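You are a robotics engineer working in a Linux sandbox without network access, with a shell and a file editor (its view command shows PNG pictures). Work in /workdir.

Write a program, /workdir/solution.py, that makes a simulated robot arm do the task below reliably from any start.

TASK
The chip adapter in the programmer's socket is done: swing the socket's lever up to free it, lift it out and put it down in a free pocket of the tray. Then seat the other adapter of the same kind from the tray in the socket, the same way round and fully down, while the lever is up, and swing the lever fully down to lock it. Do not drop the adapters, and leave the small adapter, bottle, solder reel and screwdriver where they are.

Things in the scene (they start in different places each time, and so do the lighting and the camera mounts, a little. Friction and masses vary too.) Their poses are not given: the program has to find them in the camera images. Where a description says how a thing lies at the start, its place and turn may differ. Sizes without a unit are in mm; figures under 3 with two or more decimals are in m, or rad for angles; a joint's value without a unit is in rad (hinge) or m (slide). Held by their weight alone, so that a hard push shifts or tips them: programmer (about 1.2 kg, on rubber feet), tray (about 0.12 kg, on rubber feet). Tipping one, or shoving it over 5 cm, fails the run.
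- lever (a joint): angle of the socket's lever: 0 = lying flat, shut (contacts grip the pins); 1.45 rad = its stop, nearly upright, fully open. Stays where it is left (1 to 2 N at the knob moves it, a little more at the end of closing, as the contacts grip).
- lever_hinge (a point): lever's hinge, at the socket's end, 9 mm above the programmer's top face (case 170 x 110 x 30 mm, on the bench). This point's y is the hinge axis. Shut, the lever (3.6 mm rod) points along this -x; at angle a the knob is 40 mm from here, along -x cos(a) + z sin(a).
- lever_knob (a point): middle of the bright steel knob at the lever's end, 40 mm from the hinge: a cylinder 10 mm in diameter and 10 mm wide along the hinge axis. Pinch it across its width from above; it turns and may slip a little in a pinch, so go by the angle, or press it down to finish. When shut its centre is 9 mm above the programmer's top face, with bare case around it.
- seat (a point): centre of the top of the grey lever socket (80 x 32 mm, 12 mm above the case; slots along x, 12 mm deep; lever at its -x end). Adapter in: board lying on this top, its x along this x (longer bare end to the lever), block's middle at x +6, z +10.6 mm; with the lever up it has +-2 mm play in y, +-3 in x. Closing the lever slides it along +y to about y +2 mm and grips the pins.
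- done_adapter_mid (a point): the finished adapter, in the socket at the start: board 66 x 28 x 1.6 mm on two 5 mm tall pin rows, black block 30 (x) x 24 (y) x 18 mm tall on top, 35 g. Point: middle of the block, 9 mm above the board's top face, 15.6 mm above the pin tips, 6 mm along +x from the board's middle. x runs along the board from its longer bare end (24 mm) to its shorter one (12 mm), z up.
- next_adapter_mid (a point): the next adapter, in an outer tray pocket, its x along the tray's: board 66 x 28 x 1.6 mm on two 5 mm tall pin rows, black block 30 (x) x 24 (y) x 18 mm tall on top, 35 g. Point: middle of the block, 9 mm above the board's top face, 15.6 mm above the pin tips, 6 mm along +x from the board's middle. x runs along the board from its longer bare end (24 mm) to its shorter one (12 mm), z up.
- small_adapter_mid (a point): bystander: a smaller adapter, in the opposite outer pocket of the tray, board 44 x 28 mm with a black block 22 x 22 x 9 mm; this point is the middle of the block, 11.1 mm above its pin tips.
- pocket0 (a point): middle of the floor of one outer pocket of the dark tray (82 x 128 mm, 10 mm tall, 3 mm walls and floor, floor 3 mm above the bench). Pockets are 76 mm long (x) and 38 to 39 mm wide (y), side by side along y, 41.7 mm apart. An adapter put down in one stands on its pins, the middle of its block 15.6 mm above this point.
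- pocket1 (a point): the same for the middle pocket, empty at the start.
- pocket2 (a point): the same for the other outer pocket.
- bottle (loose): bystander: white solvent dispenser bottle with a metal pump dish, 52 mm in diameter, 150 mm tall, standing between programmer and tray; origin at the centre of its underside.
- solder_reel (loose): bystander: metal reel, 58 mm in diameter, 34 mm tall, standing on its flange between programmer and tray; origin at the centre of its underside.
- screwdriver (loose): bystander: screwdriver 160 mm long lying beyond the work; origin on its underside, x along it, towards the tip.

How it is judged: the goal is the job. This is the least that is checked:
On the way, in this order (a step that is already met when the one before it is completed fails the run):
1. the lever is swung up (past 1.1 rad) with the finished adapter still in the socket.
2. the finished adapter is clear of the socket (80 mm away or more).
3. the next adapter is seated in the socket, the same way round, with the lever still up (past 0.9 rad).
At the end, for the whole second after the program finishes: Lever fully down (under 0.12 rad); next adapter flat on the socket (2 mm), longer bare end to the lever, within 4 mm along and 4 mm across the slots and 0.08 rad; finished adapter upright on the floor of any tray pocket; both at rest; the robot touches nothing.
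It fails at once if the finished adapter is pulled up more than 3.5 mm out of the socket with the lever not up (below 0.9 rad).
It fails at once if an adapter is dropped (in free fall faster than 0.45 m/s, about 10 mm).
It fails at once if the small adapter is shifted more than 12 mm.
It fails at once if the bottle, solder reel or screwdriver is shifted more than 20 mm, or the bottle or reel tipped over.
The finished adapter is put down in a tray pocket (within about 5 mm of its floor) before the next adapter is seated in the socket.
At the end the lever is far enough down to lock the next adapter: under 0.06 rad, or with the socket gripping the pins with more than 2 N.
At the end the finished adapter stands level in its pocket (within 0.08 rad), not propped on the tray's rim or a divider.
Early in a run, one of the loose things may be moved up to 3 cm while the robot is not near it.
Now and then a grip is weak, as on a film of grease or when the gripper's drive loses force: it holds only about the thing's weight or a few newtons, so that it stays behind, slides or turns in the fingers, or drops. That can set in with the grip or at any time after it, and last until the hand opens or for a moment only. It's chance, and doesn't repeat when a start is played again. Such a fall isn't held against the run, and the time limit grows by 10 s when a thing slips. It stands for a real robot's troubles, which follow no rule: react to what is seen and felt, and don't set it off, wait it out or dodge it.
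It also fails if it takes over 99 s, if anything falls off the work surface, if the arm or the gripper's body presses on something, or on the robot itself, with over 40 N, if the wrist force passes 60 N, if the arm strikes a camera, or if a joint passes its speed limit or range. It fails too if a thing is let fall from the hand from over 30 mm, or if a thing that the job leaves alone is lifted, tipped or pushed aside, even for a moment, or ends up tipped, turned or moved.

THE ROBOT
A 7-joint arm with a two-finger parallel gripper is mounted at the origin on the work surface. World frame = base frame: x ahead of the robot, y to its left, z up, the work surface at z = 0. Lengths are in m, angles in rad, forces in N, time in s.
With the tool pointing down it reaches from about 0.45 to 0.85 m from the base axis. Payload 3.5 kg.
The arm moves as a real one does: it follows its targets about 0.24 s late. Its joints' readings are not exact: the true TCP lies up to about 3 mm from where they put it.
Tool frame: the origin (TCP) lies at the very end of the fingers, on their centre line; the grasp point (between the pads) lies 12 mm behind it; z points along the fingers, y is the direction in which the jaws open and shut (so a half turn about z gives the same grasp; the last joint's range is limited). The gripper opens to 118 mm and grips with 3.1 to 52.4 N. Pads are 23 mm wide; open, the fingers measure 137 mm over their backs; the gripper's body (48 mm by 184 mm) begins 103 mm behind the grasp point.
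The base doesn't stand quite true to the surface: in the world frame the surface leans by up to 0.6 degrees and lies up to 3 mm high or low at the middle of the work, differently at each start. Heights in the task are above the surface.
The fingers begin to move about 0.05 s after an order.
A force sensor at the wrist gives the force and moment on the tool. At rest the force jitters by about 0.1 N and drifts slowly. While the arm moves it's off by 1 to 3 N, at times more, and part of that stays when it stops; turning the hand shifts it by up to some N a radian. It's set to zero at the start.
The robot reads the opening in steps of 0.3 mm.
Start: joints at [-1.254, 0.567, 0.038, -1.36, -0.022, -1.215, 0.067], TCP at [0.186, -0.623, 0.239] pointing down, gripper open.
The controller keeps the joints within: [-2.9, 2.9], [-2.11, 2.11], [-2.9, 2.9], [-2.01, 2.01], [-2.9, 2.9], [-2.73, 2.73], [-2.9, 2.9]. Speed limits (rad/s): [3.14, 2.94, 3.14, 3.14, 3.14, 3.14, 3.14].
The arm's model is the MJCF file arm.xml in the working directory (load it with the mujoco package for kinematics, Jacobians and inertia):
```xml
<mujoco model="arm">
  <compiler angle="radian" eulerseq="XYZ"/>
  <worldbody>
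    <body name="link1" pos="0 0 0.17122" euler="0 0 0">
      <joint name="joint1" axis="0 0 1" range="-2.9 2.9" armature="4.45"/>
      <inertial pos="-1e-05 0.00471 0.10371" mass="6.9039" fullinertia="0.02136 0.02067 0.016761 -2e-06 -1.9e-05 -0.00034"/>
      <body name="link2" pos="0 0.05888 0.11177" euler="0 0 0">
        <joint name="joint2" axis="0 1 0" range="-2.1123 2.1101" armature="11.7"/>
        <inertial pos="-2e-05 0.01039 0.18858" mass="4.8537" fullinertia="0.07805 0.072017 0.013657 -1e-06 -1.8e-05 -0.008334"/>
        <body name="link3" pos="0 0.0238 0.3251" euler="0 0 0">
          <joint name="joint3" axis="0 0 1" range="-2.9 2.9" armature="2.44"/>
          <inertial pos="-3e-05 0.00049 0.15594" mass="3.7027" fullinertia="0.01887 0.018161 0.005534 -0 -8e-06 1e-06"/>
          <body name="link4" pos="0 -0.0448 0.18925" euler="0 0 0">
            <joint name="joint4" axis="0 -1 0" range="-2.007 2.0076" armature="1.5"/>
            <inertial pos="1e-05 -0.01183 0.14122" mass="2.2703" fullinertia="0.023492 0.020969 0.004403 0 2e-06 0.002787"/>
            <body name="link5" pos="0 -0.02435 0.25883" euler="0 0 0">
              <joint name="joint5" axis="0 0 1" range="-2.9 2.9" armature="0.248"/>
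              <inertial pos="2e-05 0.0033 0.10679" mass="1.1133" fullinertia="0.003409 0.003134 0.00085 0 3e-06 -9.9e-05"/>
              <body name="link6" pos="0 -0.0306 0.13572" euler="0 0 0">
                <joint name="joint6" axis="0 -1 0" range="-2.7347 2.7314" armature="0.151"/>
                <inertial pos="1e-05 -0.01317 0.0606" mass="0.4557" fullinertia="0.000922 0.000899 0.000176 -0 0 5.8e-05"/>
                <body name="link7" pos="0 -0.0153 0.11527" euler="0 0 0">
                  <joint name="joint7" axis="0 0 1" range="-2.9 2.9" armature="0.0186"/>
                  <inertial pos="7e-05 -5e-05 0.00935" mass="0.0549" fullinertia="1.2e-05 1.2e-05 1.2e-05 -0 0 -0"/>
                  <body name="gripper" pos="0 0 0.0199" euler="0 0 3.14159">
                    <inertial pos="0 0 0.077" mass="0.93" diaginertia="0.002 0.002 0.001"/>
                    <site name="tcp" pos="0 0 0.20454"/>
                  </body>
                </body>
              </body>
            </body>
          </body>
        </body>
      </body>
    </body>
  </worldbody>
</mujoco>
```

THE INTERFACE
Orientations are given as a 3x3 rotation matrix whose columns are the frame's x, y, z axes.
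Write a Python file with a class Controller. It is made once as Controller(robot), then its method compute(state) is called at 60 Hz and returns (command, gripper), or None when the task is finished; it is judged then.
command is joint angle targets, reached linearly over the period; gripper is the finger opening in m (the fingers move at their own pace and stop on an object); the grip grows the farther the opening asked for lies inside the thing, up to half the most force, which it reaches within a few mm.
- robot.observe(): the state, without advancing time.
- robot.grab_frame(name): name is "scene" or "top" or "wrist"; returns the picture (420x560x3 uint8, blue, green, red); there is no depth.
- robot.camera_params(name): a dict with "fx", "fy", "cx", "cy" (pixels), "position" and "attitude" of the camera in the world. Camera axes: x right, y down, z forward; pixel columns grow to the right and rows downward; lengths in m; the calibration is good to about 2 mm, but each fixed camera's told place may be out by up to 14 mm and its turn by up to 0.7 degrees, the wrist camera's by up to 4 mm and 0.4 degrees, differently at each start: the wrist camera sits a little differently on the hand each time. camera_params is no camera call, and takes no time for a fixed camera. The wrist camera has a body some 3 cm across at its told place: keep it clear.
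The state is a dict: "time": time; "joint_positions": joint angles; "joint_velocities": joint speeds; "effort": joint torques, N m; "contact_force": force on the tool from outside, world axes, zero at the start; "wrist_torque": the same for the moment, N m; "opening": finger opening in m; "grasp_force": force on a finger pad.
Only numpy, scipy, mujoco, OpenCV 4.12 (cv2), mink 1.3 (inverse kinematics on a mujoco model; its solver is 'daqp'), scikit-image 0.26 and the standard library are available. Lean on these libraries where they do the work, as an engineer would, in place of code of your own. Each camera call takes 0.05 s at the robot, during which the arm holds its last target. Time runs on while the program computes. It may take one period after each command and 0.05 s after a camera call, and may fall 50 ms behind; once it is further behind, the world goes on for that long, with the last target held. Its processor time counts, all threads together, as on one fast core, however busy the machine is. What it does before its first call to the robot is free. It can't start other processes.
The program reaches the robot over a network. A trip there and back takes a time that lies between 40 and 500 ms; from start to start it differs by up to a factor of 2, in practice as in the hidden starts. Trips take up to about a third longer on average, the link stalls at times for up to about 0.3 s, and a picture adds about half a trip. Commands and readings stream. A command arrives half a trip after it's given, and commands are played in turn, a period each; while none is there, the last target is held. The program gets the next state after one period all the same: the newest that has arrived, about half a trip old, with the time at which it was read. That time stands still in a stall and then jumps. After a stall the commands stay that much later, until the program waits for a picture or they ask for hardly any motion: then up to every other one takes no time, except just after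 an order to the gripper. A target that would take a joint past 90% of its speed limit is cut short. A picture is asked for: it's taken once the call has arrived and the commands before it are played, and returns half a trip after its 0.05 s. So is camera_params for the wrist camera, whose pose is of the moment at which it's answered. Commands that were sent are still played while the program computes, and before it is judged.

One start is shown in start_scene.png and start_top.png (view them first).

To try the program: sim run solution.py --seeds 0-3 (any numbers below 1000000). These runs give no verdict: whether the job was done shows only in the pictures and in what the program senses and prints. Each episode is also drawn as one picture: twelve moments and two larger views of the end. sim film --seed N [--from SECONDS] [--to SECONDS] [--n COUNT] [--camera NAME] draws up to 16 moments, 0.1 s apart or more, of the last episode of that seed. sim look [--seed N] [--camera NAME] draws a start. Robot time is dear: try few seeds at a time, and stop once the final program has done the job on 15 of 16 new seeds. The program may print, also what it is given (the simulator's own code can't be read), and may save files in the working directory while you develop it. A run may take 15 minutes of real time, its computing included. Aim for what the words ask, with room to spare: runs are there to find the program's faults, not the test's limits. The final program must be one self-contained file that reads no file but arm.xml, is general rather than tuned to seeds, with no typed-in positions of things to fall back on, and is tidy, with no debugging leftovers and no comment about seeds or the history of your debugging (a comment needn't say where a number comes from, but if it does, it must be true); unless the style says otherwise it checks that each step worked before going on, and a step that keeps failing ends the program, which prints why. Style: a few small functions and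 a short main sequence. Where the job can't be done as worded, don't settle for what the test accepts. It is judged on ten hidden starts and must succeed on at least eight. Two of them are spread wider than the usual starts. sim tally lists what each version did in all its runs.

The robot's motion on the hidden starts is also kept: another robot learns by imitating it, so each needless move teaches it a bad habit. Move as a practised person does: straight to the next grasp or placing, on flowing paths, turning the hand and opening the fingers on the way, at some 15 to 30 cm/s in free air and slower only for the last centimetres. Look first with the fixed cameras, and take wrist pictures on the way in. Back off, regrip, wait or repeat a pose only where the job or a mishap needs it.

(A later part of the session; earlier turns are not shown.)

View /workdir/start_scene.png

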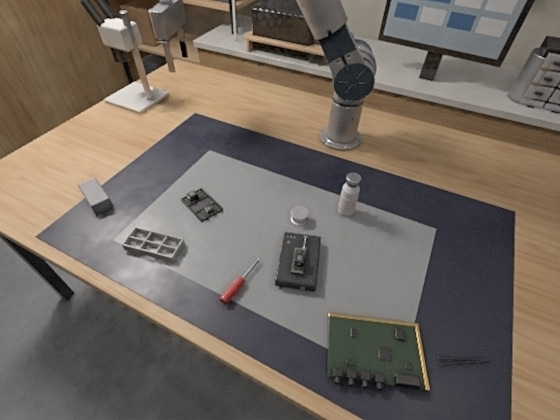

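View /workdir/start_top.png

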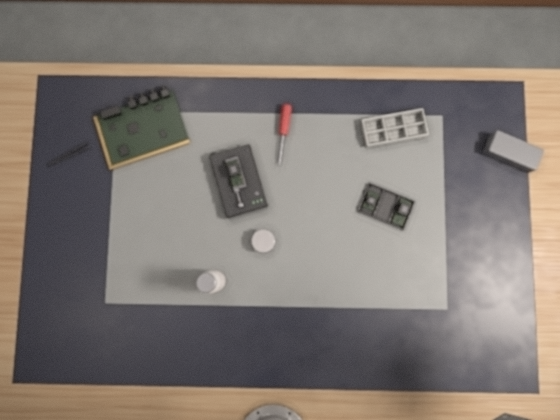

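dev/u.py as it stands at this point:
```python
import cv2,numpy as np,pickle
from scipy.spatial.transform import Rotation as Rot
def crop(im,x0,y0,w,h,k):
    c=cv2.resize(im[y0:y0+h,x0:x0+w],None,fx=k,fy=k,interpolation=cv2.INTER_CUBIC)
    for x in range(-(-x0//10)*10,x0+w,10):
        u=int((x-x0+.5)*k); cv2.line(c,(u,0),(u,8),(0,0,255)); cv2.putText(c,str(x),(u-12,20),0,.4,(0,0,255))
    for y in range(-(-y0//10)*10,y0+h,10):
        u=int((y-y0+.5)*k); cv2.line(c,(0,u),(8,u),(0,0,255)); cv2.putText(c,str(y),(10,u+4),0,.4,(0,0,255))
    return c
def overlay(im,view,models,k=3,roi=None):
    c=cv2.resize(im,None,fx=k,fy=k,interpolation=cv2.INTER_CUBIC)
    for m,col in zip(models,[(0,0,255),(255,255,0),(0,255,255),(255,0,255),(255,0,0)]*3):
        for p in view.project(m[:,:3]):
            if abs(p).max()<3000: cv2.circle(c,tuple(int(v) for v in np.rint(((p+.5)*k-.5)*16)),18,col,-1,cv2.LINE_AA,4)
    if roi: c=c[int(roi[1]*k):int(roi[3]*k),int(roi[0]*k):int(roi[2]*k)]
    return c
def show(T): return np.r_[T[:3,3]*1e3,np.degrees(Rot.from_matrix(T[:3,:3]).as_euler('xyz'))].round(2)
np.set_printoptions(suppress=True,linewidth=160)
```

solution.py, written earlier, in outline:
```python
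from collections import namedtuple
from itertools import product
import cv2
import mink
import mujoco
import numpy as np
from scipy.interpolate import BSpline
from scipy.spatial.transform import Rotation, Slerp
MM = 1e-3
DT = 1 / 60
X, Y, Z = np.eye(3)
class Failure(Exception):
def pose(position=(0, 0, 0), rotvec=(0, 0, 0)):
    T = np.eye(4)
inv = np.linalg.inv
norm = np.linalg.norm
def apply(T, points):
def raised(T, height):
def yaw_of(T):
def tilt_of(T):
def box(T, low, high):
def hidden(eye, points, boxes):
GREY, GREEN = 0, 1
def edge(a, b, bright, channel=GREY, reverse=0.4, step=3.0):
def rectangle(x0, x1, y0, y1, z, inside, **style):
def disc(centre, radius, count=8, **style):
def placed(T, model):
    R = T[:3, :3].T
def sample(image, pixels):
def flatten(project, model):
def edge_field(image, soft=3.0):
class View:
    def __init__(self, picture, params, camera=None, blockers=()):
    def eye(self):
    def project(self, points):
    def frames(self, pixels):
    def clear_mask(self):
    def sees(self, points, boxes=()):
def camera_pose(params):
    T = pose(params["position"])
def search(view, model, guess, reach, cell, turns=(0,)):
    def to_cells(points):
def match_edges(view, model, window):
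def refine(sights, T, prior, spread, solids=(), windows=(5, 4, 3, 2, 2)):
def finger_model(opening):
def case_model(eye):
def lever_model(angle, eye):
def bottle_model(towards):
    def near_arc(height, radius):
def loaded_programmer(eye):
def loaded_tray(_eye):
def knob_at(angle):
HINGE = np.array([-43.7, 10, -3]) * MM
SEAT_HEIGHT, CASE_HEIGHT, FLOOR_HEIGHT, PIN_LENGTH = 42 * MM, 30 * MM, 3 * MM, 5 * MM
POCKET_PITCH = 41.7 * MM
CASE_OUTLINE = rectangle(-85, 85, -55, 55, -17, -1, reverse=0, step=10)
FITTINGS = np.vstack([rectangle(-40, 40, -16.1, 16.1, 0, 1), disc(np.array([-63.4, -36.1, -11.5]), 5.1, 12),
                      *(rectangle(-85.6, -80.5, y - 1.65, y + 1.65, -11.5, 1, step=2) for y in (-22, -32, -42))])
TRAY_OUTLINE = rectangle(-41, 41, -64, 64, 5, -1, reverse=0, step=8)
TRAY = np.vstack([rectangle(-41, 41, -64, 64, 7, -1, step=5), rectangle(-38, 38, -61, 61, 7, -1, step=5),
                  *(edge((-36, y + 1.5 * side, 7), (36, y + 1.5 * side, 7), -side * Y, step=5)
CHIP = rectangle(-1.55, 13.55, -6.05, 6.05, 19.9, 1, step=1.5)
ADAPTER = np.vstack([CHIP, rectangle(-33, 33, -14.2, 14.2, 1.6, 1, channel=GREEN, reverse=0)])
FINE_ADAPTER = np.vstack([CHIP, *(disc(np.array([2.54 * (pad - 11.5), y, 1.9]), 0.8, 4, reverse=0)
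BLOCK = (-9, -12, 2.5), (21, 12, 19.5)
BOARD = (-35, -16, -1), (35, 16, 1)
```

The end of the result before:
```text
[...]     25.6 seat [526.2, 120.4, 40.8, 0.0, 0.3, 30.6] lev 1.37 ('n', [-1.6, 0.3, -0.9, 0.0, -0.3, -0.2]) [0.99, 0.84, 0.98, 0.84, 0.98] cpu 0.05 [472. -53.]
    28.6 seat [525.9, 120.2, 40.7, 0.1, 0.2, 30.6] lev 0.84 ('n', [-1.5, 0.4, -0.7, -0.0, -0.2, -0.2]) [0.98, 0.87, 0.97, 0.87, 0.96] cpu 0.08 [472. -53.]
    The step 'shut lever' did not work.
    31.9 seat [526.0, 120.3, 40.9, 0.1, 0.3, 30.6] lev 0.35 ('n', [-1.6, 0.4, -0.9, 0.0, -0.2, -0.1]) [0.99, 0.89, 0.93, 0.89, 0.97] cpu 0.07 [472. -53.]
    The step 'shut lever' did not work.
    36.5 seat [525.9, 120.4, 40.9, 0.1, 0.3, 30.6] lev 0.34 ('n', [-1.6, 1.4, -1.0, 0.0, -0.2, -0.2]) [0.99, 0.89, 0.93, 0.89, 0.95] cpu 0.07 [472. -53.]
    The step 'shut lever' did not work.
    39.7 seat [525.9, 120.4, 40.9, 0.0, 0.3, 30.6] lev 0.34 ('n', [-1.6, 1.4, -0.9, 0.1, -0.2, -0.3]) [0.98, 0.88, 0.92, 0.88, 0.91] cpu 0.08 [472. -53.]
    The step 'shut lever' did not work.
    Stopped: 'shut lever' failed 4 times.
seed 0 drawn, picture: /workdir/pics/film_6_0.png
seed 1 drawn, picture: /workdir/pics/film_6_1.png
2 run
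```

```bash
cd /workdir/dev; cat > vw.py <<'E'
from u import *
import sys; sys.path.insert(0,'..'); from solution import *
D,L=pickle.load(open(f'runs/{sys.argv[1]}.pkl','rb')); W=[d for d in D if d['n']=='wrist']
idx=[int(a) for a in sys.argv[2:]] or range(len(W)); out=[]
for i in idx:
    d=W[i]; s=pickle.loads(d.get('after',d['scene'])); v=View(d['im'],d['c'],d['T']@d['M']); eye=apply(inv(s['seat']),v.eye)
    ms=[placed(s['seat'],np.vstack([case_model(eye),FITTINGS])),placed(s['tray'],TRAY),placed(s['seat'],lever_model(s['lever'],eye))[::2]]
    h=d.get('held2'); ms+=[placed(T,ADAPTER[::2]) for T in ([d['T']@h] if h is not None else s['adapters'].values()) if T is not None]
    k=2 if len(idx)>2 else 3
    o=overlay(d['im'],v,ms,k,(125,0,435,420)); cv2.putText(o,'%d t=%.1f'%(i,d['t']),(5,20),0,.6,(0,255,0),2); out.append(o)
n=min(3,len(out)); out+=[out[0]*0]*(-len(out)%n)
cv2.imwrite('m.png',np.vstack([np.hstack(out[i:i+n]) for i in range(0,len(out),n)]))
E
cat > tr.py <<'E'
from u import *
import sys,mujoco
D,L=pickle.load(open(f'runs/{sys.argv[1]}.pkl','rb'))
m=mujoco.MjModel.from_xml_path('../arm.xml');d=mujoco.MjData(m)
def fk(q): d.qpos[:]=q;mujoco.mj_kinematics(m,d);return d.site_xpos[0].copy()
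s=pickle.loads([x for x in D if 'after' in x][-1]['after'])
for st,T,g in L[::int(sys.argv[4]) if len(sys.argv)>4 else 5]:
    if float(sys.argv[2])<st['time']<float(sys.argv[3]):
        B=min(s['seat'],s['tray'],key=lambda B:np.linalg.norm((B-T)[:2,3])); f=lambda p:((p-B[:3,3])@B[:3,:3]*1e3).round(1)
        print('%.2f'%st['time'],f(T[:3,3]),f(fk(st['joint_positions'])),'F',(st['contact_force']@B[:3,:3]).round(1),'g %.1f %.1f %.1fN'%(g*1e3,st['opening']*1e3,st['grasp_force']))
E
python vw.py 407651 1 2 4 5 6 7; python tr.py 425217 5 28 6;  python tr.py 407651 26 28.5 4
```

View /workdir/dev/m.png

```text
5.01 [-81.3   8.7  38.8] [-58.4  14.   52.7] F [-0.5 -0.7 -0.2] g 26.0 25.9 0.0N
5.11 [-83.3   8.2  29.5] [-61.8  13.3  49.9] F [-0.4 -0.7 -0.3] g 26.0 25.9 0.0N
5.21 [-83.2   8.2  15.4] [-70.3  10.8  43.8] F [-0.3 -1.  -0.5] g 26.0 25.9 0.0N
5.31 [-83.2   8.1   3. ] [-76.8   9.3  38.3] F [-0.2 -0.8 -0.6] g 26.0 25.9 0.0N
5.41 [-83.1   8.1  -3.3] [-79.    9.3  32.5] F [-1.2 -0.3  0.2] g 26.0 25.9 0.0N
5.51 [-83.1   8.1  -7.5] [-80.3   9.1  21.4] F [-0.5 -1.1  0.5] g 26.0 25.9 0.0N
5.61 [-83.1   8.1  -8.1] [-82.    8.2   9. ] F [-0.8 -0.2 -0.2] g 26.0 25.9 0.0N
5.71 [-83.1   8.1  -8.1] [-82.8   7.8   0.4] F [ 0.  -0.8 -0. ] g 26.0 25.9 0.0N
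5.81 [-83.1   8.1  -8.1] [-83.    7.7  -4.3] F [-0.6 -0.2 -0.2] g 26.0 25.9 0.0N
5.91 [-83.1   8.1  -8.1] [-82.9   7.8  -6.2] F [-0.5 -0.4 -0. ] g 8.0 25.9 0.0N
6.01 [-83.1   8.1  -8.1] [-82.8   7.8  -6.9] F [-0.6 -0.3  0. ] g 8.0 22.2 0.0N
6.11 [-83.1   8.1  -8.1] [-82.8   7.8  -7.3] F [-0.5 -0.9  0.5] g 8.0 10.3 0.7N
6.21 [-83.1   8.1  -8.1] [-82.8   7.7  -7.4] F [-0.1 -1.9  2.9] g 8.0 9.4 26.2N
6.31 [-83.    8.1  -4.6] [-82.8   7.7  -7.5] F [-0.2 -1.9  3.3] g 8.0 9.4 26.2N
6.41 [-81.8   8.1   2.3] [-82.8   7.7  -7.7] F [-0.3 -1.7  3.6] g 8.0 9.4 26.2N
6.51 [-79.4   8.2   8.8] [-82.8   7.7  -7.7] F [-0.4 -1.9  3.5] g 8.0 9.4 26.2N
6.61 [-75.9   8.2  14.9] [-82.9   7.7  -7.4] F [ 4.8 -0.4 -0.8] g 8.0 9.4 26.2N
6.71 [-71.4   8.2  20.2] [-84.8   6.8  -3.8] F [ 1.8  0.4 -6.3] g 8.0 9.4 26.2N
6.81 [-66.    8.3  24.7] [-83.9   7.3   3.3] F [-0.5 -2.7 -6.3] g 8.0 9.4 26.2N
6.91 [-60.    8.3  28.2] [-80.1   9.   10.8] F [-2.9 -2.2 -4.8] g 8.0 9.4 26.2N
7.01 [-56.2   8.3  29.7] [-75.    9.4  17.2] F [-5.  -1.1 -3.3] g 8.0 9.4 26.2N
7.11 [-53.8   8.3  30.4] [-68.9   9.5  22.5] F [-5.4  0.  -2.7] g 8.0 9.4 26.2N
7.21 [-51.5   8.4  31. ] [-62.2   9.5  27.4] F [-3.1  0.1 -5.2] g 8.0 9.4 26.2N
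7.31 [-50.7   8.4  31.2] [-57.    9.4  30.9] F [-1.1  0.3 -8.7] g 8.0 9.1 26.2N
7.41 [-50.7   8.4  31.2] [-54.2   8.9  32.3] F [-2.3  0.4 -8.3] g 8.0 9.1 26.2N
7.51 [-50.7   8.4  31.2] [-52.8   8.6  32.1] F [-6.3  2.4  0.9] g 8.0 9.1 26.2N
7.61 [-50.7   8.4  31.2] [-51.9   8.7  32.4] F [-6.3  1.2  2. ] g 8.0 9.1 26.2N
7.71 [-50.7   8.4  31.2] [-51.3   8.7  32.6] F [-5.7  0.8  1.3] g 8.0 9.1 26.2N
7.81 [-50.7   8.4  31.2] [-51.    8.7  32.7] F [-5.6  1.1  0.9] g 8.0 9.1 26.2N
7.91 [-50.7   8.4  31.2] [-50.9   8.7  32.7] F [-5.7  1.   0.9] g 8.0 9.1 26.2N
8.01 [-50.9   8.7  32.7] [-50.9   8.7  32.7] F [-5.7  1.   1. ] g 26.0 9.1 26.2N
8.11 [-50.9   8.7  32.7] [-50.9   8.7  32.7] F [-5.5  1.1  0.8] g 26.0 9.1 26.2N
8.21 [-50.9   8.7  32.7] [-50.    8.7  33.1] F [-0.7 -0.6  0.2] g 26.0 20.8 0.0N
8.47 [-50.9   8.7  34.2] [-49.8   8.6  33.1] F [-0.7 -0.5  0.1] g 31.5 25.9 0.0N
8.57 [-50.9   8.7  40. ] [-49.8   8.6  33.1] F [-0.7 -0.4  0. ] g 31.5 27.6 0.0N
8.67 [-49.8   8.6  43.8] [-49.8   8.6  33.1] F [-0.6 -0.6 -0. ] g 31.5 31.1 0.0N
8.77 [-41.6   7.4  44.7] [-51.1   8.   33.1] F [-0.1 -0.2 -0.3] g 31.5 31.3 0.0N
8.87 [-26.5   5.3  44.4] [-52.    7.5  35.4] F [-1.2 -0.7 -0.7] g 31.5 31.6 0.0N
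8.97 [-9.1  2.9 42.5] [-48.4   8.6  40.2] F [-1.  -1.1  0.1] g 31.5 31.6 0.0N
9.07 [ 1.9  1.4 40.9] [-39.2   8.8  46.2] F [-1.3 -1.   0.7] g 31.5 31.6 0.0N
9.17 [ 6.   0.8 40.2] [-25.8   7.4  47.8] F [-0.4 -0.4  0.1] g 31.5 31.6 0.0N
9.27 [ 6.4  0.8 40.2] [-12.9   5.2  46. ] F [ 0.1 -0.2  0. ] g 31.5 31.6 0.0N
9.37 [ 6.4  0.8 40.2] [-3.2  3.3 43.9] F [-0.1 -0.4 -0.1] g 31.5 31.6 0.0N
9.45 [ 6.4  0.8 40.2] [ 1.3  2.3 42.3] F [-0.4 -0.5  0.1] g 31.5 31.6 0.0N
9.57 [ 6.4  0.8 40.2] [ 4.2  1.7 41.3] F [-0.4 -0.5 -0. ] g 31.5 31.6 0.0N
9.67 [ 6.4  0.8 40.2] [ 5.3  1.6 41. ] F [-0.6 -0.7  0.2] g 31.5 31.6 0.0N
9.93 [ 6.   1.  36.9] [ 6.1  1.3 40.5] F [-0.4 -0.5 -0. ] g 31.5 31.6 0.0N
10.03 [ 5.6  1.3 26.9] [ 6.2  1.3 40.3] F [-0.6 -0.5 -0.2] g 31.5 31.6 0.0N
10.12 [ 5.7  1.3 15. ] [ 6.1  1.2 39.8] F [-0.3 -0.4  0.2] g 31.5 31.6 0.0N
10.22 [5.7 1.3 8.5] [ 6.6  1.4 36.7] F [-1.6 -0.6  0.6] g 31.5 31.6 0.0N
10.32 [5.7 1.3 5.2] [ 8.6  2.3 29.2] F [ 0.  -0.2  0.4] g 31.5 31.6 0.0N
10.43 [5.7 1.3 5.2] [ 7.1  1.6 19.1] F [-0.5 -0.3 -0.1] g 31.5 31.6 0.0N
10.53 [5.7 1.3 5.2] [ 6.2  1.2 11.6] F [-0.5 -0.6 -0.1] g 31.5 31.6 0.0N
10.62 [5.7 1.3 5.2] [6.  1.1 7.9] F [-0.3 -0.5 -0. ] g 31.5 31.6 0.0N
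10.72 [5.7 1.3 5.2] [6.1 1.1 6.6] F [-0.4 -0.6  0.1] g 20.0 31.6 0.0N
10.82 [5.7 1.3 5.2] [6.1 1.1 6.1] F [-0.5 -0.6  0.1] g 20.0 25.4 0.0N
10.93 [5.7 1.3 5.2] [6.1 1.  6. ] F [-0.7 -1.5  3.2] g 20.0 23.9 26.2N
11.03 [5.7 1.3 8.5] [6.1 1.  6. ] F [-2.  -1.8  4.1] g 20.0 23.9 26.2N
11.12 [ 5.7  1.3 14.7] [6.1 1.  6. ] F [-1.7 -1.8  4. ] g 20.0 23.9 26.2N
11.22 [ 5.6  1.3 25.7] [6.1 1.  6. ] F [-1.7 -1.7  4.1] g 20.0 23.9 26.2N
11.32 [ 5.6  1.3 40.7] [6.1 1.  6. ] F [ 0.3 -1.2  1.7] g 20.0 23.9 26.2N
11.43 [ 4.6  2.2 49.7] [ 3.2 -0.2  9.3] F [-0.  -0.8 -2. ] g 20.0 23.9 26.2N
11.53 [-1.1  7.8 54.6] [ 1.9 -0.8 20.2] F [-0.9 -1.2 -1.5] g 20.0 23.9 26.2N
11.62 [-13.4  20.1  56.4] [ 4.1  0.3 34.4] F [-0.4 -0.9  0.5] g 20.0 23.9 26.2N
11.72 [-32.3  38.8  54.3] [ 3.2  2.4 44.8] F [-0.3 -1.5  0.4] g 20.0 23.9 26.2N
11.82 [-52.   58.3  51.4] [ 0.6  9.8 52.5] F [ 0.  -1.9  0.8] g 20.0 23.9 26.2N
11.92 [-71.7  77.9  49.5] [-9.8 20.  55.7] F [ 1.2 -0.8  0.8] g 20.0 23.9 26.2N
12.03 [-91.6  97.6  48.2] [-27.5  36.7  55.4] F [ 0.1 -1.4 -0.8] g 20.0 23.9 26.2N
12.12 [-111.4  117.2   47.5] [-43.7  53.2  54.2] F [ 0.  -1.2 -0.1] g 20.0 23.9 26.2N
12.22 [  -2.8 -158.3   85.6] [  -7.3 -250.1   90.6] F [-1.2 -0.5  0.3] g 20.0 23.9 26.2N
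12.32 [  -0.7 -130.5   84.6] [  -5.1 -222.6   89.5] F [-1.1  0.3 -0.4] g 20.0 23.9 26.2N
12.43 [   1.4 -102.8   81.5] [  -2.9 -194.9   88.7] F [-1.6  0.7 -0.4] g 20.0 23.9 26.2N
12.53 [  3.5 -75.5  75.9] [  -0.6 -167.1   88.2] F [-1.3  1.1 -0.2] g 20.0 23.9 26.2N
12.62 [  5.5 -48.9  68. ] [   1.7 -139.3   86.8] F [-1.5 -0.   0. ] g 20.0 23.9 26.2N
12.72 [  7.3 -26.4  59. ] [   4.  -111.7   84.3] F [-1.6 -0.6  0.1] g 20.0 23.9 26.2N
12.82 [  8.5 -10.8  51.5] [  7.1 -84.4  82.1] F [-1.5 -0.3 -0.1] g 20.0 23.9 26.2N
12.93 [ 9.1 -2.3 46.9] [  9.6 -58.4  76.4] F [-1.3 -0.7 -0.4] g 20.0 23.9 26.2N
13.03 [ 9.4  1.5 44.7] [ 10.9 -36.2  68.5] F [-1.3 -0.9 -0.5] g 20.0 23.9 26.2N
13.12 [ 9.4  1.5 44.7] [ 11.5 -19.4  60.4] F [-1.5  0.2  0.3] g 20.0 23.9 26.2N
13.22 [ 9.4  1.5 44.7] [10.6 -8.7 53.1] F [-1.6  0.1 -0.6] g 20.0 23.9 26.2N
13.32 [ 9.4  1.5 44.7] [10.  -3.2 48.7] F [-1.3 -0.4 -0.6] g 20.0 23.9 26.2N
13.43 [ 9.4  1.5 44.7] [ 9.8 -0.7 46.7] F [-1.3  0.1 -0.2] g 20.0 23.9 26.2N
13.53 [ 9.4  1.5 44.7] [ 9.8  0.4 45.9] F [-1.5 -0.1 -0.3] g 20.0 23.9 26.2N
13.83 [10.2  0.1 41.6] [ 9.5  1.5 44.9] F [-1.5 -0.4 -0.4] g 20.0 23.9 26.2N
13.94 [10.9 -1.  31.4] [ 9.5  1.7 44.8] F [-1.5 -0.3 -0.2] g 20.0 23.9 26.2N
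14.04 [10.9 -1.  22. ] [ 9.7  1.7 44. ] F [-1.4 -0.1  0.1] g 20.0 23.9 26.2N
14.14 [10.9 -1.  18.8] [10.2  1.2 39.9] F [-1.3  0.1 -0.1] g 20.0 23.9 26.2N
14.24 [10.9 -1.  16.8] [11.1  0.9 32.3] F [-1.1 -0.4 -0.2] g 20.0 23.9 26.2N
14.34 [10.9 -1.  14.9] [10.4  0.6 24.8] F [-1.5 -0.4 -0.6] g 20.0 23.9 26.2N
14.44 [10.9 -1.  13.1] [10.4  0.5 20.5] F [-1.3 -0.3 -0.9] g 20.0 23.9 26.2N
14.54 [10.9 -1.  12.5] [10.8  0.5 17.9] F [-1.4 -0.5 -0.3] g 20.0 23.9 26.2N
14.63 [10.9 -1.  12. ] [11.   0.5 16. ] F [-1.4 -0.5 -0.6] g 20.0 23.9 26.2N
14.74 [10.9 -1.  11.5] [10.9 -0.2 14.2] F [-1.5 -0.6 -0.6] g 20.0 23.9 26.2N
14.84 [10.9 -1.  11. ] [10.9 -0.2 13.2] F [-1.5 -0.3 -0.5] g 20.0 23.9 26.2N
14.94 [10.9 -1.  10.5] [10.9 -0.2 12.5] F [-1.5 -0.5 -0.3] g 20.0 23.9 26.2N
15.04 [11.  -0.4 11.9] [11.  -0.4 11.9] F [-2.3  1.1  3.1] g 31.5 23.9 26.2N
15.14 [11.  -0.4 11.9] [11.  -0.5 11.8] F [-3.5  3.6  8.4] g 31.5 23.9 26.2N
15.24 [11.  -0.4 12.1] [11.3 -0.8 11.4] F [-1.1 -0.3 -0.2] g 31.5 29.4 0.0N
15.51 [11.  -0.4 16.2] [11.3 -1.1 11.3] F [-1.5 -0.5 -0. ] g 31.5 31.3 0.0N
15.61 [10.9 -0.4 22.8] [11.3 -1.1 11.3] F [-1.6 -0.5  0. ] g 31.5 31.6 0.0N
15.71 [10.9 -0.4 35. ] [11.3 -1.1 11.3] F [-1.4 -0.3  0.2] g 31.5 31.6 0.0N
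15.81 [10.6  3.4 44.1] [ 9.6 -1.3 12.9] F [-1.5 -0.4 -0.5] g 31.5 31.6 0.0N
15.91 [10.  13.2 46.1] [ 7.6 -1.5 19.7] F [-0.8  0.  -0.9] g 31.5 31.6 0.0N
16.01 [ 9.  28.3 46.1] [ 7.1 -1.6 30. ] F [-2.  -0.2  0.6] g 31.5 31.6 0.0N
16.11 [ 8.3 38.4 46.1] [ 9.4  0.4 39.1] F [-1.2 -1.3  0.7] g 31.5 31.6 0.0N
16.21 [ 8.1 41.8 46.1] [ 9.7  9.7 43.2] F [-1.4 -1.4 -0.1] g 31.5 31.6 0.0N
16.31 [ 8.1 41.8 46.1] [ 9.  22.3 44.5] F [-1.6 -0.8  0.1] g 31.5 31.6 0.0N
16.40 [ 8.1 41.8 46.1] [ 8.3 31.7 45. ] F [-2.1 -0.2  0.1] g 31.5 31.6 0.0N
16.51 [ 8.1 41.8 46.1] [ 8.  37.7 45.4] F [-1.1  0.1  0.1] g 31.5 31.6 0.0N
16.61 [ 8.1 41.8 46.1] [ 8.  39.9 45.7] F [-1.3 -0.3 -0.2] g 31.5 31.6 0.0N
16.88 [ 8.1 41.8 44.6] [ 8.  41.  46.1] F [-1.3 -0.3 -0.1] g 31.5 31.6 0.0N
16.98 [ 8.3 41.6 36.8] [ 8.1 41.2 46.1] F [-1.4 -0.5 -0.1] g 31.5 31.6 0.0N
17.07 [ 8.3 41.6 24.1] [ 8.1 41.2 46.1] F [-1.4 -0.3 -0.1] g 31.5 31.6 0.0N
17.17 [ 8.3 41.6 16.3] [ 8.1 41.3 46.1] F [-1.9 -0.5  0.7] g 31.5 31.6 0.0N
17.27 [ 8.3 41.6 11.6] [11.3 41.9 41.1] F [-1.1 -0.6  0.7] g 31.5 31.6 0.0N
17.38 [ 8.3 41.6 11.1] [12.4 42.1 31.1] F [-1.2 -0.5 -0.6] g 31.5 31.6 0.0N
17.48 [ 8.3 41.6 11.1] [10.2 41.8 21.1] F [-0.9 -0.  -1.1] g 31.5 31.6 0.0N
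17.57 [ 8.3 41.6 11.1] [ 9.1 41.6 15.4] F [-1.6  0.  -0.8] g 31.5 31.6 0.0N
17.68 [ 8.3 41.6 11.1] [ 8.9 41.5 13.2] F [-1.6 -0.1 -0.3] g 20.0 31.6 0.0N
17.77 [ 8.3 41.6 11.1] [ 8.8 41.5 12.4] F [-1.4 -0.1 -0.1] g 20.0 31.6 0.0N
17.88 [ 8.3 41.6 11.1] [ 8.8 41.5 12. ] F [-1.7 -0.2  2.9] g 20.0 23.9 26.2N
17.98 [ 8.3 41.6 11.9] [ 8.8 41.5 12. ] F [-1.8 -0.1  4.1] g 20.0 23.9 26.2N
18.07 [ 8.3 41.6 16.4] [ 8.8 41.5 12. ] F [-1.7 -0.2  4.1] g 20.0 23.9 26.2N
18.18 [ 8.3 41.6 23.4] [ 8.8 41.5 12. ] F [-1.6 -0.2  4. ] g 20.0 23.9 26.2N
18.27 [ 8.3 41.6 36.6] [ 8.8 41.5 12. ] F [-1.8 -0.1  4. ] g 20.0 23.9 26.2N
18.38 [ 8.3 41.6 50.6] [ 8.  41.4 12.7] F [-0.7  0.1 -0.3] g 20.0 23.9 26.2N
18.48 [ 9.  37.6 60.2] [ 5.  40.9 19.1] F [-1.1 -0.4 -1.3] g 20.0 23.9 26.2N
18.57 [11.4 24.2 70.8] [ 3.8 40.7 30.2] F [-2.1  0.1 -0.1] g 20.0 23.9 26.2N
18.68 [15.1  3.  82.2] [ 6.5 41.2 45.2] F [-0.9 -0.2 -0.1] g 20.0 23.9 26.2N
18.77 [ 19.6 -22.3  92.9] [ 8.1 38.6 56.7] F [-1.2  0.5  0.4] g 20.0 23.9 26.2N
18.88 [ 23.  -48.5 101.4] [10.3 27.5 67.5] F [-1.2  1.7 -0.7] g 20.0 23.9 26.2N
18.98 [ 24.8 -75.6 107.5] [13.9  9.5 78.4] F [-1.8  0.4 -1. ] g 20.0 23.9 26.2N
19.07 [  25.3 -103.1  111.7] [ 18.  -12.9  88.6] F [-2.2  0.3 -1.2] g 20.0 23.9 26.2N
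19.18 [  24.9 -130.8  114.2] [ 21.3 -37.7  97.2] F [-1.5  0.5  0.5] g 20.0 23.9 26.2N
19.27 [  23.7 -158.6  115.4] [ 23.6 -63.9 103.8] F [-2.1  0.4 -0.4] g 20.0 23.9 26.2N
19.38 [-94.  137.5  77.3] [-164.7  201.6   70. ] F [-0.8 -1.1 -1.2] g 20.0 23.9 26.2N
19.48 [-75.  117.2  76. ] [-143.6  184.1   74.2] F [-1.1 -1.3 -0.8] g 20.0 23.9 26.2N
19.57 [-57.1  96.2  73. ] [-122.7  166.1   78.4] F [-0.2 -0.7 -0. ] g 20.0 23.9 26.2N
19.68 [-40.4  74.5  68.2] [-102.3  147.3   80.6] F [-1.  -0.2 -1. ] g 20.0 23.9 26.2N
19.77 [-25.1  52.2  61.6] [-83.  127.3  79.7] F [-0.5 -0.3 -0.1] g 20.0 23.9 26.2N
19.88 [-12.2  30.9  53.7] [-64.8 106.6  76.9] F [-0.8 -1.7 -1.1] g 20.0 23.9 26.2N
19.98 [-3.5 14.7 46.8] [-48.4  84.7  72.6] F [ 0.1 -1.  -0.2] g 20.0 23.9 26.2N
20.07 [ 1.6  4.3 41.9] [-34.5  62.   66.6] F [-0.2 -0.3 -1. ] g 20.0 23.9 26.2N
20.18 [ 3.4  0.4 40. ] [-21.7  42.   59.8] F [ 0.  -1.4  0.3] g 20.0 23.9 26.2N
20.27 [ 4.  -0.8 39.4] [-11.6  25.6  53.1] F [ 0.4 -1.2 -0.4] g 20.0 23.9 26.2N
20.38 [ 4.  -0.8 39.4] [-4.5 13.7 47.1] F [ 0.1 -0.7 -0.5] g 20.0 23.9 26.2N
20.48 [ 4.  -0.8 39.4] [-0.4  6.4 43. ] F [-0.5 -0.8 -0.4] g 20.0 23.9 26.2N
20.57 [ 4.  -0.8 39.4] [ 1.7  2.9 41.1] F [-0.4 -0.5 -0.4] g 20.0 23.9 26.2N
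20.68 [ 4.  -0.8 39.4] [ 2.7  1.5 40.3] F [-0.4 -0.3 -0.6] g 20.0 23.9 26.2N
20.77 [ 4.  -0.8 39.4] [ 3.2  0.8 39.9] F [-0.7 -0.5 -0.2] g 20.0 23.9 26.2N
20.88 [ 4.  -0.8 39.3] [ 3.4  0.5 39.7] F [-0.5 -0.5 -0.2] g 20.0 23.9 26.2N
21.14 [ 4.5 -0.7 34.8] [ 3.7 -0.  39.4] F [-0.8 -0.3 -0.1] g 20.0 23.9 26.2N
21.24 [ 4.8 -0.7 23.8] [ 3.8 -0.1 39.3] F [-0.7 -0.4 -0.1] g 20.0 23.9 26.2N
21.34 [ 4.8 -0.7 15. ] [ 4.2  0.1 38.2] F [-0.7 -0.4  0.3] g 20.0 23.9 26.2N
21.44 [ 4.8 -0.7 12.2] [ 5.5  0.7 33.8] F [-1.1 -0.6  0.3] g 20.0 23.9 26.2N
21.54 [ 4.8 -0.7 10.2] [ 7.3  1.5 26.6] F [-1.1 -0.5 -0. ] g 20.0 23.9 26.2N
21.64 [ 4.8 -0.7  8.3] [ 7.4  1.1 19.7] F [-0.7  0.  -0.6] g 20.0 23.9 26.2N
21.73 [ 4.9 -0.7  6.7] [ 6.4  0.2 15.1] F [-0.7 -0.2 -0.4] g 20.0 23.9 26.2N
21.84 [ 4.9 -0.7  6.2] [ 5.9 -0.3 11.9] F [-0.4 -0.1  0. ] g 20.0 23.9 26.2N
21.94 [ 4.9 -0.7  5.7] [ 5.7 -0.6  9.6] F [-0.6 -0.1  0.1] g 20.0 23.9 26.2N
22.04 [ 4.9 -0.7  5.2] [ 5.4 -0.8  7.9] F [-0.7 -0.4 -0.1] g 20.0 23.9 26.2N
22.14 [ 4.9 -0.7  4.7] [ 5.3 -0.9  6.8] F [-0.5 -0.2 -0.3] g 20.0 23.9 26.2N
22.24 [ 4.9 -0.7  4.2] [ 5.4 -1.4  6.2] F [-1.  -0.1  1.4] g 20.0 23.9 26.2N
22.34 [ 5.4 -1.6  6.1] [ 5.5 -1.6  6. ] F [-1.9  0.5  6.4] g 31.5 23.9 26.2N
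22.44 [ 5.4 -1.6  6.1] [ 5.7 -1.6  5.7] F [-0.4 -0.3 -0.1] g 31.5 27.4 0.0N
22.54 [ 5.4 -1.6  8.5] [ 5.5 -1.6  5.2] F [-0.5 -0.3 -0.1] g 31.5 31.1 0.0N
22.64 [ 5.4 -1.6 14.4] [ 5.5 -1.7  5.3] F [-0.6 -0.5 -0. ] g 31.5 31.3 0.0N
22.74 [ 5.4 -1.6 24.4] [ 5.5 -1.7  5.3] F [-0.5 -0.4  0.1] g 31.5 31.3 0.0N
22.84 [ 5.1 -1.5 39.4] [ 4.8 -2.   5.4] F [-0.3  0.  -0.7] g 31.5 31.6 0.0N
22.94 [ 0.3 -0.7 48.7] [ 2.  -3.2  9.4] F [-1.1 -0.2 -0.5] g 31.5 31.6 0.0N
23.04 [-11.1   1.3  51.7] [ 2.2 -3.1 20.5] F [-0.8 -0.9 -0.1] g 31.5 31.6 0.0N
23.14 [-29.4   4.5  51.6] [ 2.9 -2.4 34. ] F [-0.6 -0.3  0.5] g 31.5 31.6 0.0N
23.24 [-45.2   7.2  51.5] [ 2.1  0.3 45.7] F [ 0.8 -0.4  1.3] g 31.5 31.6 0.0N
23.34 [-54.3   8.8  51.5] [-10.8   1.2  50.1] F [-0.5 -0.4  0.3] g 31.5 31.6 0.0N
23.44 [-56.7   9.2  51.5] [-25.8   3.6  51.9] F [-1.1 -0.2  0. ] g 31.5 31.6 0.0N
23.54 [-56.7   9.2  51.5] [-38.7   6.1  53.4] F [-0.9  0.3 -0.1] g 31.5 31.6 0.0N
23.64 [-56.7   9.2  51.5] [-47.5   7.9  53.6] F [-1.3 -0.3 -0.2] g 31.5 31.6 0.0N
23.74 [-56.7   9.2  51.5] [-52.3   8.4  52.8] F [-0.8 -0.2 -0. ] g 31.5 31.6 0.0N
23.84 [-56.7   9.2  51.5] [-54.5   8.4  51.9] F [-0.4 -0.2  0.1] g 31.5 31.6 0.0N
23.94 [-56.6   9.2  51.4] [-55.5   8.3  51.5] F [-0.3 -0.1  0. ] g 26.0 31.6 0.0N
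24.21 [-54.9   9.4  47.4] [-56.4   8.8  51.4] F [-0.4 -0.4 -0.2] g 26.0 31.6 0.0N
24.30 [-54.6   9.5  38.7] [-56.5   8.9  51.5] F [-0.3 -0.4 -0.2] g 26.0 27.6 0.0N
24.41 [-54.6   9.5  33.6] [-56.3   9.2  51.4] F [-0.6 -0.5  0. ] g 26.0 26.2 0.0N
24.51 [-54.6   9.5  30.5] [-55.6  10.   49.3] F [-0.6 -0.9  0.7] g 26.0 25.9 0.0N
24.61 [-54.6   9.5  30.5] [-55.   10.5  43. ] F [-0.2 -0.1  0.4] g 26.0 25.9 0.0N
24.71 [-54.6   9.5  30.5] [-54.5  10.9  37. ] F [-0.8 -0.8 -0.3] g 26.0 25.9 0.0N
24.81 [-54.6   9.5  30.5] [-54.2  11.1  33.6] F [-0.9 -0.4 -0.1] g 26.0 25.9 0.0N
24.91 [-54.6   9.5  30.5] [-54.8  10.9  31.9] F [-0.9 -0.5 -0.1] g 8.0 25.9 0.0N
25.01 [-54.6   9.5  30.5] [-54.8  10.8  31.4] F [-0.7 -0.6  0.1] g 8.0 22.2 0.0N
25.11 [-54.6   9.5  30.5] [-54.9  10.   31.1] F [-1.7 -6.6  4.4] g 8.0 10.3 3.4N
25.21 [-54.8   9.5  30.4] [-54.9   9.7  31.1] F [-3.4 -3.3  6.5] g 8.0 9.4 26.2N
25.31 [-58.9   9.5  29. ] [-54.9   9.7  31.1] F [-3.3 -3.4  6.6] g 8.0 9.4 26.2N
25.40 [-65.    9.4  25.9] [-54.9   9.7  31.1] F [-3.3 -3.5  6.4] g 8.0 9.4 26.2N
25.51 [-55.6   9.5  30.6] [-55.9   9.4  30.5] F [-6.1  1.6 23.2] g 26.0 9.4 26.2N
25.61 [-55.6   9.5  30.6] [-58.8   9.1  28.4] F [-8.3  6.7 29.3] g 26.0 9.4 26.3N
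25.71 [-55.6   9.5  30.6] [-60.8   8.2  26. ] F [-0.9  0.5 -0.4] g 26.0 20.8 0.0N
25.81 [-55.6   9.5  33.1] [-60.3   7.2  26.1] F [-0.5 -0.4 -0.2] g 26.0 25.4 0.0N
25.91 [-55.6   9.5  39.1] [-59.2   7.7  27.4] F [-0.6 -0.3  0.2] g 26.0 25.9 0.0N
26.01 [-55.7   9.5  48.4] [-57.7   8.7  29.1] F [-0.6 -0.5  0.2] g 26.0 25.9 0.0N
26.11 [-55.3   9.5  53. ] [-57.5   8.8  31. ] F [-0.2 -0.5 -0.2] g 26.0 25.9 0.0N
26.21 [-54.5   9.5  53. ] [-57.    9.   36.9] F [-0.6 -0.8 -0.8] g 26.0 25.9 0.0N
26.31 [-54.5   9.5  53. ] [-55.9   9.6  44.8] F [-0.5 -0.4 -0.1] g 26.0 25.9 0.0N
26.41 [-54.5   9.5  53. ] [-55.   10.1  49.8] F [-0.3 -0.6  0.2] g 26.0 25.9 0.0N
26.51 [-54.5   9.5  53. ] [-54.8  10.2  51.5] F [-0.6 -0.4  0.1] g 26.0 25.9 0.0N
26.03 [-52.1   9.8  34.3] [-53.7  10.   53.3] F [0.7 0.8 0.1] g 26.0 26.2 0.0N
26.10 [-52.1   9.8  32.8] [-52.9   9.7  52.2] F [1.1 0.7 0.5] g 26.0 25.9 0.0N
26.17 [-52.1   9.8  32.8] [-52.2   9.5  48.9] F [1.  1.1 0. ] g 26.0 25.9 0.0N
26.23 [-52.1   9.8  32.8] [-51.7   9.4  44.7] F [ 1.   0.5 -0.3] g 26.0 25.9 0.0N
26.30 [-52.1   9.8  32.8] [-51.1   9.2  40.8] F [ 1.4  0.5 -0.1] g 26.0 25.9 0.0N
26.37 [-52.1   9.8  32.8] [-51.6   9.3  37.5] F [ 0.6  1.1 -0.5] g 26.0 25.9 0.0N
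26.43 [-52.1   9.8  32.8] [-52.    9.4  35.4] F [ 0.5  0.7 -0.5] g 8.0 25.9 0.0N
26.50 [-52.1   9.8  32.8] [-52.    9.4  34.3] F [ 0.7  1.  -0.5] g 8.0 25.9 0.0N
26.57 [-52.1   9.8  32.8] [-52.    9.4  33.8] F [ 0.8  0.9 -0.3] g 8.0 25.9 0.0N
26.63 [-52.1   9.8  32.8] [-51.9   9.6  33.5] F [ 0.7  0.9 -0. ] g 8.0 23.4 0.0N
26.70 [-52.1   9.8  32.8] [-51.8   9.8  33.3] F [ 0.6  0.9 -0. ] g 8.0 13.1 0.0N
26.77 [-52.1   9.8  32.8] [-51.8   9.5  33.2] F [ 0.  -1.8  1.5] g 8.0 9.4 15.0N
26.83 [-52.1   9.8  32.8] [-51.8   9.5  33.2] F [ 0.1 -1.1  2.8] g 8.0 8.8 26.2N
26.90 [-53.6   9.8  32.4] [-51.8   9.5  33.2] F [ 0.4 -1.1  3.7] g 8.0 8.8 26.2N
26.97 [-57.6   9.8  31.3] [-51.8   9.5  33.2] F [ 0.2 -1.1  4.4] g 8.0 8.8 26.2N
27.02 [-61.8   9.8  29.5] [-51.8   9.5  33.1] F [ 0.1 -1.1  5.1] g 8.0 8.8 26.2N
27.09 [-65.8   9.8  27.2] [-51.8   9.5  33.1] F [-0.1 -1.1  5.4] g 8.0 8.8 26.2N
27.16 [-69.5   9.8  24.4] [-52.7   9.5  32.8] F [ 0.1 -1.5  8.5] g 8.0 8.8 26.2N
27.23 [-54.1   9.5  32.2] [-55.5   9.6  31.6] F [-1.5 -2.7 13.4] g 26.0 8.8 26.2N
27.29 [-54.1   9.5  32.2] [-58.5   9.7  30.2] F [-2.6 -3.7 15.1] g 26.0 8.8 26.2N
27.37 [-54.1   9.5  32.2] [-62.4   9.8  27.7] F [-2.7 -6.7 13. ] g 26.0 9.1 26.2N
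27.43 [-54.1   9.5  32.2] [-63.7  10.3  26.1] F [ 0.   1.  -0.3] g 26.0 15.4 0.0N
27.50 [-54.1   9.5  32.5] [-63.1  10.5  25.9] F [0.3 0.9 0.1] g 26.0 23.7 0.0N
27.57 [-54.1   9.5  34.5] [-61.7  11.3  26.3] F [ 0.4  1.2 -0.3] g 26.0 25.4 0.0N
27.63 [-54.1   9.5  38.3] [-59.2  11.3  27.9] F [ 0.9  0.9 -0.4] g 26.0 25.9 0.0N
27.70 [-54.1   9.5  42.8] [-57.2  10.7  29.4] F [0.9 0.6 0.1] g 26.0 25.9 0.0N
27.76 [-54.2   9.5  49.2] [-56.   10.4  30.5] F [ 0.5  0.9 -0.1] g 26.0 25.9 0.0N
27.83 [-54.    9.6  53.5] [-55.2  10.1  32. ] F [ 0.8  0.9 -0.1] g 26.0 25.9 0.0N
27.90 [-52.9   9.7  54.6] [-54.7   9.9  34.3] F [ 0.8  0.9 -0.6] g 26.0 25.9 0.0N
27.97 [-52.1   9.8  54.6] [-54.3   9.7  37.6] F [ 0.7  1.1 -0.4] g 26.0 25.9 0.0N
28.03 [-52.1   9.8  54.6] [-54.    9.6  41.9] F [ 1.2  1.2 -0.2] g 26.0 25.9 0.0N
28.10 [-52.1   9.8  54.6] [-53.9   8.8  46.5] F [1.2 1.  0.3] g 26.0 25.9 0.0N
28.16 [-52.1   9.8  54.6] [-53.6   8.1  49.7] F [0.8 1.1 0.1] g 26.0 25.9 0.0N
28.23 [-52.1   9.8  54.6] [-53.    8.1  52.2] F [ 0.9  0.6 -0. ] g 26.0 25.9 0.0N
28.30 [-52.1   9.8  54.6] [-52.7   8.5  53.2] F [ 0.9  0.7 -0.1] g 26.0 25.9 0.0N
```

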